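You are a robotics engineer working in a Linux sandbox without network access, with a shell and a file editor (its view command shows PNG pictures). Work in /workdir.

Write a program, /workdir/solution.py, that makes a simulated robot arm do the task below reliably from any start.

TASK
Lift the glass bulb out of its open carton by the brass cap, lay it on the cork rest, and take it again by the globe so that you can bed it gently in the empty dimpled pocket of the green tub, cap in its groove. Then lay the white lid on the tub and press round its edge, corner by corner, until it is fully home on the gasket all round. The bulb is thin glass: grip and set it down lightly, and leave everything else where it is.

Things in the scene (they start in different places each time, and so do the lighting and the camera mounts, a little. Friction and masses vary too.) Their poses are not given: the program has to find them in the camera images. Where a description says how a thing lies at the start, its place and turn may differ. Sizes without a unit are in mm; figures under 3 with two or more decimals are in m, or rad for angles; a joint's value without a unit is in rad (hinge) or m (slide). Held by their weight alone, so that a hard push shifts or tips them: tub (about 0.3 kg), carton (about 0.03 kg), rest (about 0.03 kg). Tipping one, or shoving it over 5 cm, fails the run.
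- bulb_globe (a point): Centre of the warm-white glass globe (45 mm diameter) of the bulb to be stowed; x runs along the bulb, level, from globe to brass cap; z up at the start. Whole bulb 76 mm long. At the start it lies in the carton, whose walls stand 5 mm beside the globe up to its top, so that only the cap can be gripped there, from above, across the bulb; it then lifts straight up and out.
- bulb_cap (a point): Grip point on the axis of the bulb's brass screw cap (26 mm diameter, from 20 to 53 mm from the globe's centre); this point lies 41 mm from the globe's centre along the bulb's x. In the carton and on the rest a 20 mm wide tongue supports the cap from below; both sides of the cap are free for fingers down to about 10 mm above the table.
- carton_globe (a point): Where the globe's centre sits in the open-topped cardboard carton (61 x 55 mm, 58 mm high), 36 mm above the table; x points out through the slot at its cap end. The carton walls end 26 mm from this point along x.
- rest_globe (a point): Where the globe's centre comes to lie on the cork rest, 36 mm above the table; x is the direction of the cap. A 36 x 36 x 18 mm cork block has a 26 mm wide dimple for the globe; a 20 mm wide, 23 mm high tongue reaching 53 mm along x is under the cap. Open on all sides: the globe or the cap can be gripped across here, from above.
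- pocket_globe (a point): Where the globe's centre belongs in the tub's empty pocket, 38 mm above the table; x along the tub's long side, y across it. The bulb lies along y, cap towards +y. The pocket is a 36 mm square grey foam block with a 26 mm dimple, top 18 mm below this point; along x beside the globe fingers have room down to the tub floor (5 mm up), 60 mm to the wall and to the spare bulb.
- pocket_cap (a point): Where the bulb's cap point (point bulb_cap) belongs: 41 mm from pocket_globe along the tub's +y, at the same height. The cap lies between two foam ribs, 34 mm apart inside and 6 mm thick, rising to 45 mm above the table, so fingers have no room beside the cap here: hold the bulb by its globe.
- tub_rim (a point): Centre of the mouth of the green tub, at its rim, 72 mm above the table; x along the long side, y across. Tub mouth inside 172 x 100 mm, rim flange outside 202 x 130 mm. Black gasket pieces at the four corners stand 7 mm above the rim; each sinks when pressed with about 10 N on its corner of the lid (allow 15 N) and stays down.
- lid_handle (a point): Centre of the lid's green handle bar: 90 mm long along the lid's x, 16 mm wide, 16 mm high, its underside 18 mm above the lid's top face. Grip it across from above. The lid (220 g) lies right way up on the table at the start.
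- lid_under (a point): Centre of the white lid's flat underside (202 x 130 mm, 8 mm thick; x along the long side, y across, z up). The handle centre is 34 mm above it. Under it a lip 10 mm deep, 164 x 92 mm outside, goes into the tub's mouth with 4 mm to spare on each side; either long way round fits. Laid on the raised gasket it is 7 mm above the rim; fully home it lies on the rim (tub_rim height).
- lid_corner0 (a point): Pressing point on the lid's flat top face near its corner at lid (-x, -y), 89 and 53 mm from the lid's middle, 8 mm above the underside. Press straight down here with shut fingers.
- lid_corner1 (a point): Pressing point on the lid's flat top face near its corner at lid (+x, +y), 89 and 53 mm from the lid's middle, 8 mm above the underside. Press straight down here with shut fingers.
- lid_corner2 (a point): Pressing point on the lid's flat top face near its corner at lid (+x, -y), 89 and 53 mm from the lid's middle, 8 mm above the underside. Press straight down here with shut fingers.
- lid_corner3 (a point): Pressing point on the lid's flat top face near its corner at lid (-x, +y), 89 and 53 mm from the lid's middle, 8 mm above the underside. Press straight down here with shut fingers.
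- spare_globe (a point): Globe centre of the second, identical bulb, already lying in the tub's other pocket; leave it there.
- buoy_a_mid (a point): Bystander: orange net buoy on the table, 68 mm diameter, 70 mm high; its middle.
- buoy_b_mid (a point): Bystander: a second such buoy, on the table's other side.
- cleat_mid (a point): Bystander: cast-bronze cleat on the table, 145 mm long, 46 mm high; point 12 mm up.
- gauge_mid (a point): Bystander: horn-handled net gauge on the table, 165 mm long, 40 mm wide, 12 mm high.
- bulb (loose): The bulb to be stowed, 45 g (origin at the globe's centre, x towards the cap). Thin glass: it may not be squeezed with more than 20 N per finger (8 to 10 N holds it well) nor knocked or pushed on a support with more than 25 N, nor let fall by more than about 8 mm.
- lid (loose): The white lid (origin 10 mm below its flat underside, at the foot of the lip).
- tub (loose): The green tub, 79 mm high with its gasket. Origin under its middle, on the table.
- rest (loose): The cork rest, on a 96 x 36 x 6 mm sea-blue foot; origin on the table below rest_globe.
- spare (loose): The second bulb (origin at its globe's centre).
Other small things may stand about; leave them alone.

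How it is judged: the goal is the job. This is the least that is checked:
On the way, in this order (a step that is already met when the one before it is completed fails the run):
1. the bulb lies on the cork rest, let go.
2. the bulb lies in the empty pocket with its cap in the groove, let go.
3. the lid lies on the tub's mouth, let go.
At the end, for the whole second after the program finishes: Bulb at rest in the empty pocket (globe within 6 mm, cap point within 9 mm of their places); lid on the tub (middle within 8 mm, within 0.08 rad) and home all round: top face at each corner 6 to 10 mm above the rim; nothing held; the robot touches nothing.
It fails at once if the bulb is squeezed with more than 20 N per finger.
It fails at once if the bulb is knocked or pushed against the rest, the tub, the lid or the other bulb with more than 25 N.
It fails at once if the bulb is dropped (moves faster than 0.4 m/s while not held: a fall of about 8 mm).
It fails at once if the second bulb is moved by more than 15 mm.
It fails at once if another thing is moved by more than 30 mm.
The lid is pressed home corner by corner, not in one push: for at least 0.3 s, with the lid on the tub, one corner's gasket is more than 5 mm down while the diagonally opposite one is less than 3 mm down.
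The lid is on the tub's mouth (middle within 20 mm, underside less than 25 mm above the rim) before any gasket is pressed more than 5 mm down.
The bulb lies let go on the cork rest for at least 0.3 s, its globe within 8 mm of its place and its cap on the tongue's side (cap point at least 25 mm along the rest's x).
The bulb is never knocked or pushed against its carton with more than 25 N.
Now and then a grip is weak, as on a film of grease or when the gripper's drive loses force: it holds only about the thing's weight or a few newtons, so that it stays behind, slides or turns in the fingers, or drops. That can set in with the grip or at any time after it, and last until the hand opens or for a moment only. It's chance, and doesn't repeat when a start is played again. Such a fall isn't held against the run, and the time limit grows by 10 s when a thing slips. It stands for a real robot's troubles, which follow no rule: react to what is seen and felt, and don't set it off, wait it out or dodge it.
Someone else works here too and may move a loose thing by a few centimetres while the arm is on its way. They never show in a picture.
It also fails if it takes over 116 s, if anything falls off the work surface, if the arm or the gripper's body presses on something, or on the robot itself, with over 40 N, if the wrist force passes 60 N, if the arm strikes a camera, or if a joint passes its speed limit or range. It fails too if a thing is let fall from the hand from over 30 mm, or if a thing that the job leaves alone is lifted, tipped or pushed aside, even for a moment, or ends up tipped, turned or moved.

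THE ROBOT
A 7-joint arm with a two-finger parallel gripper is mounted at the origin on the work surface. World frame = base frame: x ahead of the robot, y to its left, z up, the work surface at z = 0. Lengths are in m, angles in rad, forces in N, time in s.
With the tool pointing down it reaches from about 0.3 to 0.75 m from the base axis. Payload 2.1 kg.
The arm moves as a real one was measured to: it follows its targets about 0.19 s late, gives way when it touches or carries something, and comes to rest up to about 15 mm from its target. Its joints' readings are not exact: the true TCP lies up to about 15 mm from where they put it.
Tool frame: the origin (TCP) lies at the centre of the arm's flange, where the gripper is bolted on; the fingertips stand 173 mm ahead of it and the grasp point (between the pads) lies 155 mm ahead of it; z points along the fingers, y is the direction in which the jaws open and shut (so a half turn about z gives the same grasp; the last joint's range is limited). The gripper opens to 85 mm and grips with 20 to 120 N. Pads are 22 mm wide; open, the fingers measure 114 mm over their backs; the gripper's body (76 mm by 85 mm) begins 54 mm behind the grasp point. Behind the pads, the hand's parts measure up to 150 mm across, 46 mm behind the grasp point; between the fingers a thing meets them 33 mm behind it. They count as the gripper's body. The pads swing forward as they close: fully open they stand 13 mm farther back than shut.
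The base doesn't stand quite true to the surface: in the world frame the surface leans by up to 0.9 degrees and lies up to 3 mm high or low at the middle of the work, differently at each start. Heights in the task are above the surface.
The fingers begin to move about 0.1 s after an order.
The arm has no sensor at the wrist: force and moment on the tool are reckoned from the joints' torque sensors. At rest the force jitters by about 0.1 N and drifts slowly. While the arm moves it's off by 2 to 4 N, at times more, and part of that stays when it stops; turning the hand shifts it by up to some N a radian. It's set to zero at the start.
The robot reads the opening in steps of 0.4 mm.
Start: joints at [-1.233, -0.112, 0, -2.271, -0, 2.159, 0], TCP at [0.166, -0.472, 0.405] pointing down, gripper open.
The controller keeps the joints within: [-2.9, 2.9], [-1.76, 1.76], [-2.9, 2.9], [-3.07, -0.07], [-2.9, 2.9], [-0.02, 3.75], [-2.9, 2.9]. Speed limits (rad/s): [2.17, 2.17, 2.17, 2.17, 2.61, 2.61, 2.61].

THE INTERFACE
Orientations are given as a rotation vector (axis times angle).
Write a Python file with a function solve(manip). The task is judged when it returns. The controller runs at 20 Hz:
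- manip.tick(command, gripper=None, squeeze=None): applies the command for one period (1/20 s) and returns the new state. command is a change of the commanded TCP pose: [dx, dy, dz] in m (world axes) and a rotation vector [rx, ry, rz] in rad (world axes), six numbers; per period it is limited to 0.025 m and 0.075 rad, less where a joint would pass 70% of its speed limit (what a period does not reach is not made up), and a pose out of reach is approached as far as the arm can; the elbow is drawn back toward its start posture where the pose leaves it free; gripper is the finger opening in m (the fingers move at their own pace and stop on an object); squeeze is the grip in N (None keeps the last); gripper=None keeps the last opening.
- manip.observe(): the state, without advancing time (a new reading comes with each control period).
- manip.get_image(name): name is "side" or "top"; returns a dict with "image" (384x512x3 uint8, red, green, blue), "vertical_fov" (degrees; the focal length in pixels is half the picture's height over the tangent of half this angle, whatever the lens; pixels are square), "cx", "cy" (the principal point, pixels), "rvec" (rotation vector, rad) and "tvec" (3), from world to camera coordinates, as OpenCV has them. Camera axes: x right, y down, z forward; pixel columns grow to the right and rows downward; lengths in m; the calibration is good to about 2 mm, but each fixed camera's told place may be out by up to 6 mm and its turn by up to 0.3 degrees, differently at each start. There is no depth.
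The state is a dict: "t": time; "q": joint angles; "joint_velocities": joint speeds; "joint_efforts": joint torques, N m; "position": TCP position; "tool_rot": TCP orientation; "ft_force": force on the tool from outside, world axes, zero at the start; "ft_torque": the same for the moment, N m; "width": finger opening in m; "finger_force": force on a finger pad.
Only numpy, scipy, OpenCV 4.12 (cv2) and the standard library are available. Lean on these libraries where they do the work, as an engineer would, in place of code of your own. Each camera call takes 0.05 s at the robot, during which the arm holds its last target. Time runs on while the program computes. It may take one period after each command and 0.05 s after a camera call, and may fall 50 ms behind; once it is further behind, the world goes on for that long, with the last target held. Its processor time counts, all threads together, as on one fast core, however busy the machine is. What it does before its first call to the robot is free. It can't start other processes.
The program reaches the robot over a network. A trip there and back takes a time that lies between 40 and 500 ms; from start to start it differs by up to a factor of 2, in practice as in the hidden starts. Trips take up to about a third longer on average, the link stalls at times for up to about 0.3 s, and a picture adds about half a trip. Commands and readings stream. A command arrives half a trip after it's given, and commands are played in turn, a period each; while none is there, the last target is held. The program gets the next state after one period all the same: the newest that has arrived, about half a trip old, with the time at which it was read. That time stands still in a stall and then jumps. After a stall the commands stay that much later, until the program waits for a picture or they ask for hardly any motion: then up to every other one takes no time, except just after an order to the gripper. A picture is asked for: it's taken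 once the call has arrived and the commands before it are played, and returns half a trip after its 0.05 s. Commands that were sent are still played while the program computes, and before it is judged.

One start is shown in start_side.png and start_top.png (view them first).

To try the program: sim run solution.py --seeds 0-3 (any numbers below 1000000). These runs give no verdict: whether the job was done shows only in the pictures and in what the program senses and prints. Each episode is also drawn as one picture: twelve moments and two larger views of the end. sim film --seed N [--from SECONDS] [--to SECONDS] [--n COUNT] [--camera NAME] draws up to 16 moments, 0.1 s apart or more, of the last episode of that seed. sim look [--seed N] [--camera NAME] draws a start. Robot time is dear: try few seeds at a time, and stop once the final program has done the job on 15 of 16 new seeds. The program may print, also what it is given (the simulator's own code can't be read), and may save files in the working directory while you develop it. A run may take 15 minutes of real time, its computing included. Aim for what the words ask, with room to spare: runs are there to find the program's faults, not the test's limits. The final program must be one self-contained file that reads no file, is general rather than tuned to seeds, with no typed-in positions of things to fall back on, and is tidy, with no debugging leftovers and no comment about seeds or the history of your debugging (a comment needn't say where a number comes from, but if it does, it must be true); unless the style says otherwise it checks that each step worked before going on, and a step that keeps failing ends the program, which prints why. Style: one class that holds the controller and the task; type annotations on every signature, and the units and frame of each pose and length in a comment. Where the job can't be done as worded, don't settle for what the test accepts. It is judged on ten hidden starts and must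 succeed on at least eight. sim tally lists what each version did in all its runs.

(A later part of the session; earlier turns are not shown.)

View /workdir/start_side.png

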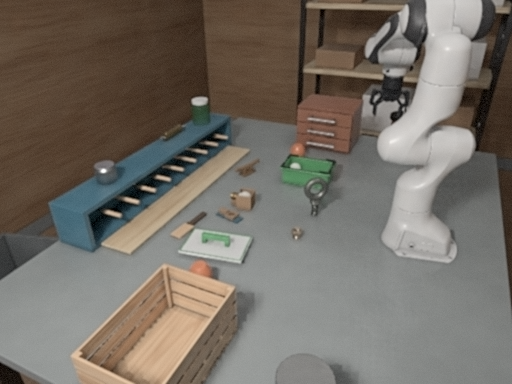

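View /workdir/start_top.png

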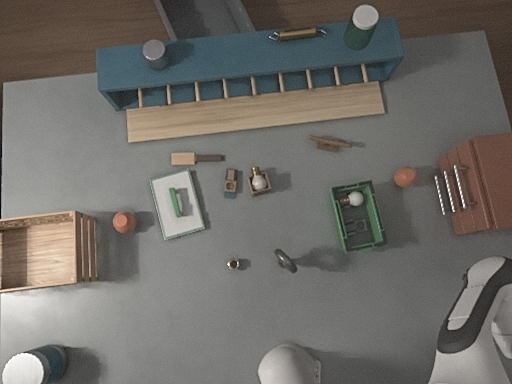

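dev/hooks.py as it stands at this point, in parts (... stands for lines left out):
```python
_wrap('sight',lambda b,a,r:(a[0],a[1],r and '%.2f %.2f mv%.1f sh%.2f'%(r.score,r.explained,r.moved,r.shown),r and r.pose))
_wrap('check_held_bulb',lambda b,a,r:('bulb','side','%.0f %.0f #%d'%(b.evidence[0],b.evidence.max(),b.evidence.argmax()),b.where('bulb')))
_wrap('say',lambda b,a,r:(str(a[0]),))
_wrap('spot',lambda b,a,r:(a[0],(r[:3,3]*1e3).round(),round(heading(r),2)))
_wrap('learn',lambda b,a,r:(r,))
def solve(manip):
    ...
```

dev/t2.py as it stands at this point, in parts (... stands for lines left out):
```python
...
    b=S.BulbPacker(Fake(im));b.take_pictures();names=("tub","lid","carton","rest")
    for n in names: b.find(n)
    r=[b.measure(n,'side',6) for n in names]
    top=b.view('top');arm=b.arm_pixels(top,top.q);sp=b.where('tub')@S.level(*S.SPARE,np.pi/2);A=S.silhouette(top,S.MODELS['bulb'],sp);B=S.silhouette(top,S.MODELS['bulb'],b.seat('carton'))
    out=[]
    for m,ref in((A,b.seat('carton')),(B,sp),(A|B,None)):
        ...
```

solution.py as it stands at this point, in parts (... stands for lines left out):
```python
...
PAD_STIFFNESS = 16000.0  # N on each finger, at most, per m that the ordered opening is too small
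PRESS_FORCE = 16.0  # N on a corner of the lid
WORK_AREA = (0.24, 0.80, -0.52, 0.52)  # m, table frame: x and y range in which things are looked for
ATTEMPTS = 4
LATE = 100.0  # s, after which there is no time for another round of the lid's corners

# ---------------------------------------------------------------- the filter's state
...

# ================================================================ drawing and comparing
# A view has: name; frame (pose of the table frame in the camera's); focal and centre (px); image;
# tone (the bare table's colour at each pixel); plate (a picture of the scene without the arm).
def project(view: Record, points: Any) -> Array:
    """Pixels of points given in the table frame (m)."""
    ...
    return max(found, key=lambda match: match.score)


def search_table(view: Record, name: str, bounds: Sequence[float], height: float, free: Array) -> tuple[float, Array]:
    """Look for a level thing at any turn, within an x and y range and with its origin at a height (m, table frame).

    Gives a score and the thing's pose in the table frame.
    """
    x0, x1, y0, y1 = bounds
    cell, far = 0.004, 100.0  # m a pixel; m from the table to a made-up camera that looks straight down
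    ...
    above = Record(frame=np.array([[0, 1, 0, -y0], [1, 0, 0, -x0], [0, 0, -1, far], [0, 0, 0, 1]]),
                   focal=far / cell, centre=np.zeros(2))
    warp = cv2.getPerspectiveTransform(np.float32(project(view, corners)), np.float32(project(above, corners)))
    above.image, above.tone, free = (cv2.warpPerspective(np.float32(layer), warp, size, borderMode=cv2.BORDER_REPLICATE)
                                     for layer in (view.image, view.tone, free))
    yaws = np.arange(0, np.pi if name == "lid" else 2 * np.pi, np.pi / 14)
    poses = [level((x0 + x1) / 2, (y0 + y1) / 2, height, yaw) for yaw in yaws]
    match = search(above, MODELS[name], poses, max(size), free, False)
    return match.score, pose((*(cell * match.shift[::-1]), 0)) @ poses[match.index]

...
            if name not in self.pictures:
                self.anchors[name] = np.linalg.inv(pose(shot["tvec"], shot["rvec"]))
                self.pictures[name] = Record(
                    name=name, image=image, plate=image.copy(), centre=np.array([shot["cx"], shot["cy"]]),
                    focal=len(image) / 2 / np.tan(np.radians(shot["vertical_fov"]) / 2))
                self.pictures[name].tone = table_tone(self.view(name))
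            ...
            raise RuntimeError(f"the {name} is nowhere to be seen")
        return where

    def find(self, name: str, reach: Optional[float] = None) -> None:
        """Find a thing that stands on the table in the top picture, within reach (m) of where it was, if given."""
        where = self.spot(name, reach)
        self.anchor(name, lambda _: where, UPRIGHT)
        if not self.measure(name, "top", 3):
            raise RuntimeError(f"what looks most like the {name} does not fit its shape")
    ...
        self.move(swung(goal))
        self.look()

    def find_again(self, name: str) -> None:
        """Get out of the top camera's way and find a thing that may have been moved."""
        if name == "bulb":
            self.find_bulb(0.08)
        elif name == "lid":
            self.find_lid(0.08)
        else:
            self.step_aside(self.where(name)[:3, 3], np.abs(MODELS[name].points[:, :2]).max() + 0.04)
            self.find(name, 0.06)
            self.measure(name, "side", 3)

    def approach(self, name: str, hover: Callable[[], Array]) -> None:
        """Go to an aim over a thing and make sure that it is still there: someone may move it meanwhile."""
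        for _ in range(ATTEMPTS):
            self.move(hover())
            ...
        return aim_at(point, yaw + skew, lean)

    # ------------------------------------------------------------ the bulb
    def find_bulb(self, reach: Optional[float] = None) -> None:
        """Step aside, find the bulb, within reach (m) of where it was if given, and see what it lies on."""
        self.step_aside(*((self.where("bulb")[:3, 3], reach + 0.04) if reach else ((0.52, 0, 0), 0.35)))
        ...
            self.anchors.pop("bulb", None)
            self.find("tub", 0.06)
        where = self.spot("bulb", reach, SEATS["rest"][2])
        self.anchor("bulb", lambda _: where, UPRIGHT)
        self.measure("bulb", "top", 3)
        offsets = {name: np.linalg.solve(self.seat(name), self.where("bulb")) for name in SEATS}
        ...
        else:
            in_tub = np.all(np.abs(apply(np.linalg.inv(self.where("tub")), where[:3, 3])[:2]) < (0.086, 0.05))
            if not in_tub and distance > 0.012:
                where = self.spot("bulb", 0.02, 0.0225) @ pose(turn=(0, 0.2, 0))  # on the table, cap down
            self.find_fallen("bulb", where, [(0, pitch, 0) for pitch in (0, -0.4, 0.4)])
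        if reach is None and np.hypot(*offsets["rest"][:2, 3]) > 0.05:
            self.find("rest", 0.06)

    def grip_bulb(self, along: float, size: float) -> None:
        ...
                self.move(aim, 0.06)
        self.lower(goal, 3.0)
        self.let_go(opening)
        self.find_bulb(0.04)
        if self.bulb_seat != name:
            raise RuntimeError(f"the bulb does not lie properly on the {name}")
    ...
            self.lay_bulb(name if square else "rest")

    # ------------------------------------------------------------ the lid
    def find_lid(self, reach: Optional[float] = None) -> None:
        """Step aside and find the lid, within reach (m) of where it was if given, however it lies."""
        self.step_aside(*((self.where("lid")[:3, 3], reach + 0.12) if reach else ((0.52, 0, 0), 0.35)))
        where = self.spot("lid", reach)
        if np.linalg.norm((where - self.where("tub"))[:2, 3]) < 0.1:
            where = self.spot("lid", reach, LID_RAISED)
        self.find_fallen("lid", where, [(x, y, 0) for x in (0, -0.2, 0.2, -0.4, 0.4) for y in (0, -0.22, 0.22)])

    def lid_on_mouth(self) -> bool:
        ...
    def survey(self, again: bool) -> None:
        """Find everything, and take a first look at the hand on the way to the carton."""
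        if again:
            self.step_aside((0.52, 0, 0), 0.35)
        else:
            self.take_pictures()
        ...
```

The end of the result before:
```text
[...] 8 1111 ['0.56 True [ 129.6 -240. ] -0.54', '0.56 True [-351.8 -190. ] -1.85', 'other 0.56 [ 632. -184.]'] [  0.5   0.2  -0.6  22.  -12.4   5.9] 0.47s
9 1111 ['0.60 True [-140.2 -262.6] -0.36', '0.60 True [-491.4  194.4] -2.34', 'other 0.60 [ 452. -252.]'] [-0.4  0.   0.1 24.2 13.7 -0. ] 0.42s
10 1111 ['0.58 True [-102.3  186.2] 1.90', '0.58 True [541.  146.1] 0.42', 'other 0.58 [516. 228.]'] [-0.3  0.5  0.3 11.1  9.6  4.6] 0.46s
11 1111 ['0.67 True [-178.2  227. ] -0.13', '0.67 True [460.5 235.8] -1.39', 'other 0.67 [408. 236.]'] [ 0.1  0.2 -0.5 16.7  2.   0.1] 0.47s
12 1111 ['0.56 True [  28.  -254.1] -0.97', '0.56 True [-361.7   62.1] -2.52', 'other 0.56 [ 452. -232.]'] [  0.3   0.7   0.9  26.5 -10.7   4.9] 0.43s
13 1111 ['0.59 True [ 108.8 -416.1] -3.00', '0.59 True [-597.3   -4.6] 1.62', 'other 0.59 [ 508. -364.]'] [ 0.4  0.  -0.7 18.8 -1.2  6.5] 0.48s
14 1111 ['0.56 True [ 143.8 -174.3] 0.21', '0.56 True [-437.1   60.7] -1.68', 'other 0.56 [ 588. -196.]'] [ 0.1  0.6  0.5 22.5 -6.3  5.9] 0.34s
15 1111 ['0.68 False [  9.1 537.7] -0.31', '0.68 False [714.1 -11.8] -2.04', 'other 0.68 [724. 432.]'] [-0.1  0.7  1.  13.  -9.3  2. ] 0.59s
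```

```bash
cd /workdir && python - <<'EOF'
s=open('solution.py').read()
def rep(a,b,n=1):
    global s
    assert s.count(a)>=1,a
    s=s.replace(a,b,n)
def between(a,b,new):
    global s
    i=s.index(a);j=s.index(b,i) if b else len(s);s=s[:i]+new+s[j:]
rep('''height: float, free: Array) -> tuple[float, Array]:
    """Look for a level thing at any turn, within an x and y range and with its origin at a height (m, table frame).

    Gives a score and the thing's pose in the table frame.
''','''height: float, free: Array,
                 new: bool) -> tuple[float, Array]:
    """Look for a level thing at any turn, within an x and y range and with its origin at a height (m, table frame).

    With new set, only what differs from the first picture counts. Gives a score and a pose in the table frame.
''')
rep('''    above.image, above.tone, free = (cv2.warpPerspective(np.float32(layer), warp, size, borderMode=cv2.BORDER_REPLICATE)
                                     for layer in (view.image, view.tone, free))
''','''    above.image, above.tone, above.plate, free = (
        cv2.warpPerspective(np.float32(layer), warp, size, borderMode=cv2.BORDER_REPLICATE)
        for layer in (view.image, view.tone, view.first, free))
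''')
rep("poses, max(size), free, False)","poses, max(size), free, new)")
rep("name=name, image=image, plate=image.copy(), centre","name=name, image=image, first=image, plate=image.copy(), centre")
rep("# tone (the bare table's colour at each pixel); plate (a picture of the scene without the arm).","# tone (the bare table's colour at each pixel); first (picture); plate (the scene as last seen without the arm).")
between("    def spot(","    def find(self",'''    def spot(self, name: str, near: Optional[Array] = None, reach: float = 0.0, height: float = 0.0) -> Array:
        """A thing's rough pose in the table frame, from the top picture, if its origin is at this height (m).

        It is looked for within reach (m) of a pose, if one is given, or else all over the work area.
        """
        top, bounds = self.view("top"), WORK_AREA
        hidden = self.arm_pixels(top, top.q)
        if name == "bulb":
            hidden |= silhouette(top, MODELS["bulb"], self.where("tub") @ level(*SPARE, np.pi / 2))
        elif self.held:
            hidden |= silhouette(top, MODELS[self.held], self.where(self.held))
        if near is not None:
            reach += np.linalg.norm(MODELS[name].points[:, :2], axis=1).max() + 0.02
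            bounds = (near[:2, 3:] + (-reach, reach)).ravel()
        # The lid's corners look much like a bulb, so a bulb must be new to its place, or else in its carton.
        score, where = search_table(top, name, bounds, height, ~hidden, name == "bulb")
        if score < 0.3 and name == "bulb":
            bounds = (self.seat("carton")[:2, 3:] + (-0.08, 0.08)).ravel()
            score, where = search_table(top, name, bounds, height, ~hidden, False)
        if score < 0.15:
            raise RuntimeError(f"the {name} is nowhere to be seen")
        self.last_score = score
        return where

''')
between("    def find(self","        self.anchor(name, lambda _: where, UPRIGHT)",'''    def find(self, name: str, near: Optional[Array] = None) -> None:
        """Find a thing that stands on the table in the top picture, close to a pose if one is given."""
        where = self.spot(name, near, NUDGE)
''')
rep("ATTEMPTS = 4\n","NUDGE = 0.06  # m, how far a thing may have been moved since it was last seen\nATTEMPTS = 4\n")
between("    def find_again(","    def approach(",'''    def find_again(self, name: str) -> None:
        """Get out of the top camera's way and find a thing that may have been moved."""
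        last = self.where(name)
        if name == "bulb":
            self.find_bulb(last)
        elif name == "lid":
            self.find_lid(last)
        else:
            self.step_aside(last[:3, 3], np.abs(MODELS[name].points[:, :2]).max() + 0.04)
            self.find(name, last)
            self.measure(name, "side", 3)

''')
between("    def find_bulb(","        self.anchor(\"bulb\", lambda _: where, UPRIGHT)",'''    def find_bulb(self, near: Optional[Array] = None) -> None:
        """Step aside, find the bulb, close to a pose if one is given, and see what it lies on."""
        self.step_aside(*(EVERYTHING if near is None else (near[:3, 3], 0.08)))
        if near is None:
            self.anchors.pop("bulb", None)
            self.find("tub", self.where("tub"))
        where = self.spot("bulb", near, NUDGE, SEATS["rest"][2])
''')
rep('''self.spot("bulb", 0.02, 0.0225)''','''self.spot("bulb", where, 0.01, 0.0225)''')
rep('''        if reach is None and np.hypot(*offsets["rest"][:2, 3]) > 0.05:
            self.find("rest", 0.06)''','''        if near is None and np.hypot(*offsets["rest"][:2, 3]) > 0.05:
            self.find("rest", self.where("rest"))''')
rep("self.find_bulb(0.04)","self.find_bulb(self.seat(name))")
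between("    def find_lid(","        self.find_fallen(\"lid\"",'''    def find_lid(self, near: Optional[Array] = None) -> None:
        """Step aside and find the lid, close to a pose if one is given, however it lies."""
        self.step_aside(*(EVERYTHING if near is None else (near[:3, 3], 0.15)))
        where = self.spot("lid", near, NUDGE)
        if np.linalg.norm((where - self.where("tub"))[:2, 3]) < 0.1:
            where = self.spot("lid", where, 0.04, LID_RAISED)
''')
rep("self.step_aside((0.52, 0, 0), 0.35)","self.step_aside(*EVERYTHING)")
rep("NUDGE = ","EVERYTHING = ((0.52, 0, 0), 0.35)  # m, table frame: centre and radius of a disc that holds all the things\nNUDGE = ")
open('solution.py','w').write(s)
h=open('dev/hooks.py').read()
h=h.replace("(a[0],(r[:3,3]*1e3).round(),round(heading(r),2))","(a[0],(r[:3,3]*1e3).round(),'%.2f score %.2f'%(heading(r),b.last_score))")
open('dev/hooks.py','w').write(h)
EOF
cd dev; python - <<'EOF'
s=open('t2.py').read()
i=s.index("    top=b.view('top');arm")
s=s[:i]+'''    b.step_aside=lambda *a:None;t0=time.process_time();b.find_bulb();print(i,b.last_score,b.bulb_seat,'%.2fs'%(time.process_time()-t0))
    t0=time.process_time();c=b.seat('carton');a=b.roomiest(S.apply(c,(.043,0,0)),S.heading(c),.044,'carton');r=b.seat('rest');a2=b.roomiest(r[:3,3],S.heading(r),.062,'rest');print('   ',a[3],a2[3],'%.2fs'%(time.process_time()-t0))
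'''
open('t2.py','w').write(s)
EOF
OMP_NUM_THREADS=1 python t2.py | tail -48
```

```text
s0_a 12.8 0.02s [106. 106. 104.  92.  98.  87.  72.  82.  68.  49.  65.  48.  30.  47.  30.  13.  32.  16.  -1.  19.   4. -12.   8.  -5. -20.   1. -10. -23.]
s0_a 25.8583 0.03s [36. 36. 34. 24. 31. 24. 14. 23. 16.  7. 15.  9.  1. 10.  4. -2.  7.  3. -3.  7.  3. -3.  9.  6. -1. 13. 10.  3.]
s1_a 12.5917 0.02s [ 57.  57.  54.  42.  51.  36.  17.  30.  16.   6.  17.  10.   9.  13.  14.  15.  15.  17.  13.  15.  11.   4.   7.   2.  -4.   1.  -4. -11.]
s1_a 26.65 0.02s [ 13.  13.  -5. -30. -11. -34. -54. -37. -54. -72. -51. -66. -84. -59. -75. -90. -62. -76. -92. -60. -74. -89. -53. -66. -81. -44. -55. -69.]
Traceback (most recent call last):
  File "/workdir/dev/t2.py", line 19, in <module>
    b.step_aside=lambda *a:None;t0=time.process_time();b.find_bulb();print(i,b.last_score,b.bulb_seat,'%.2fs'%(time.process_time()-t0))
                                                       ~~~~~~~~~~~^^
  File "/workdir/solution.py", line 1054, in find_bulb
    where = self.spot("bulb", near, NUDGE, SEATS["rest"][2])
  File "/workdir/solution.py", line 825, in spot
    raise RuntimeError(f"the {name} is nowhere to be seen")
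RuntimeError: the bulb is nowhere to be seen
```

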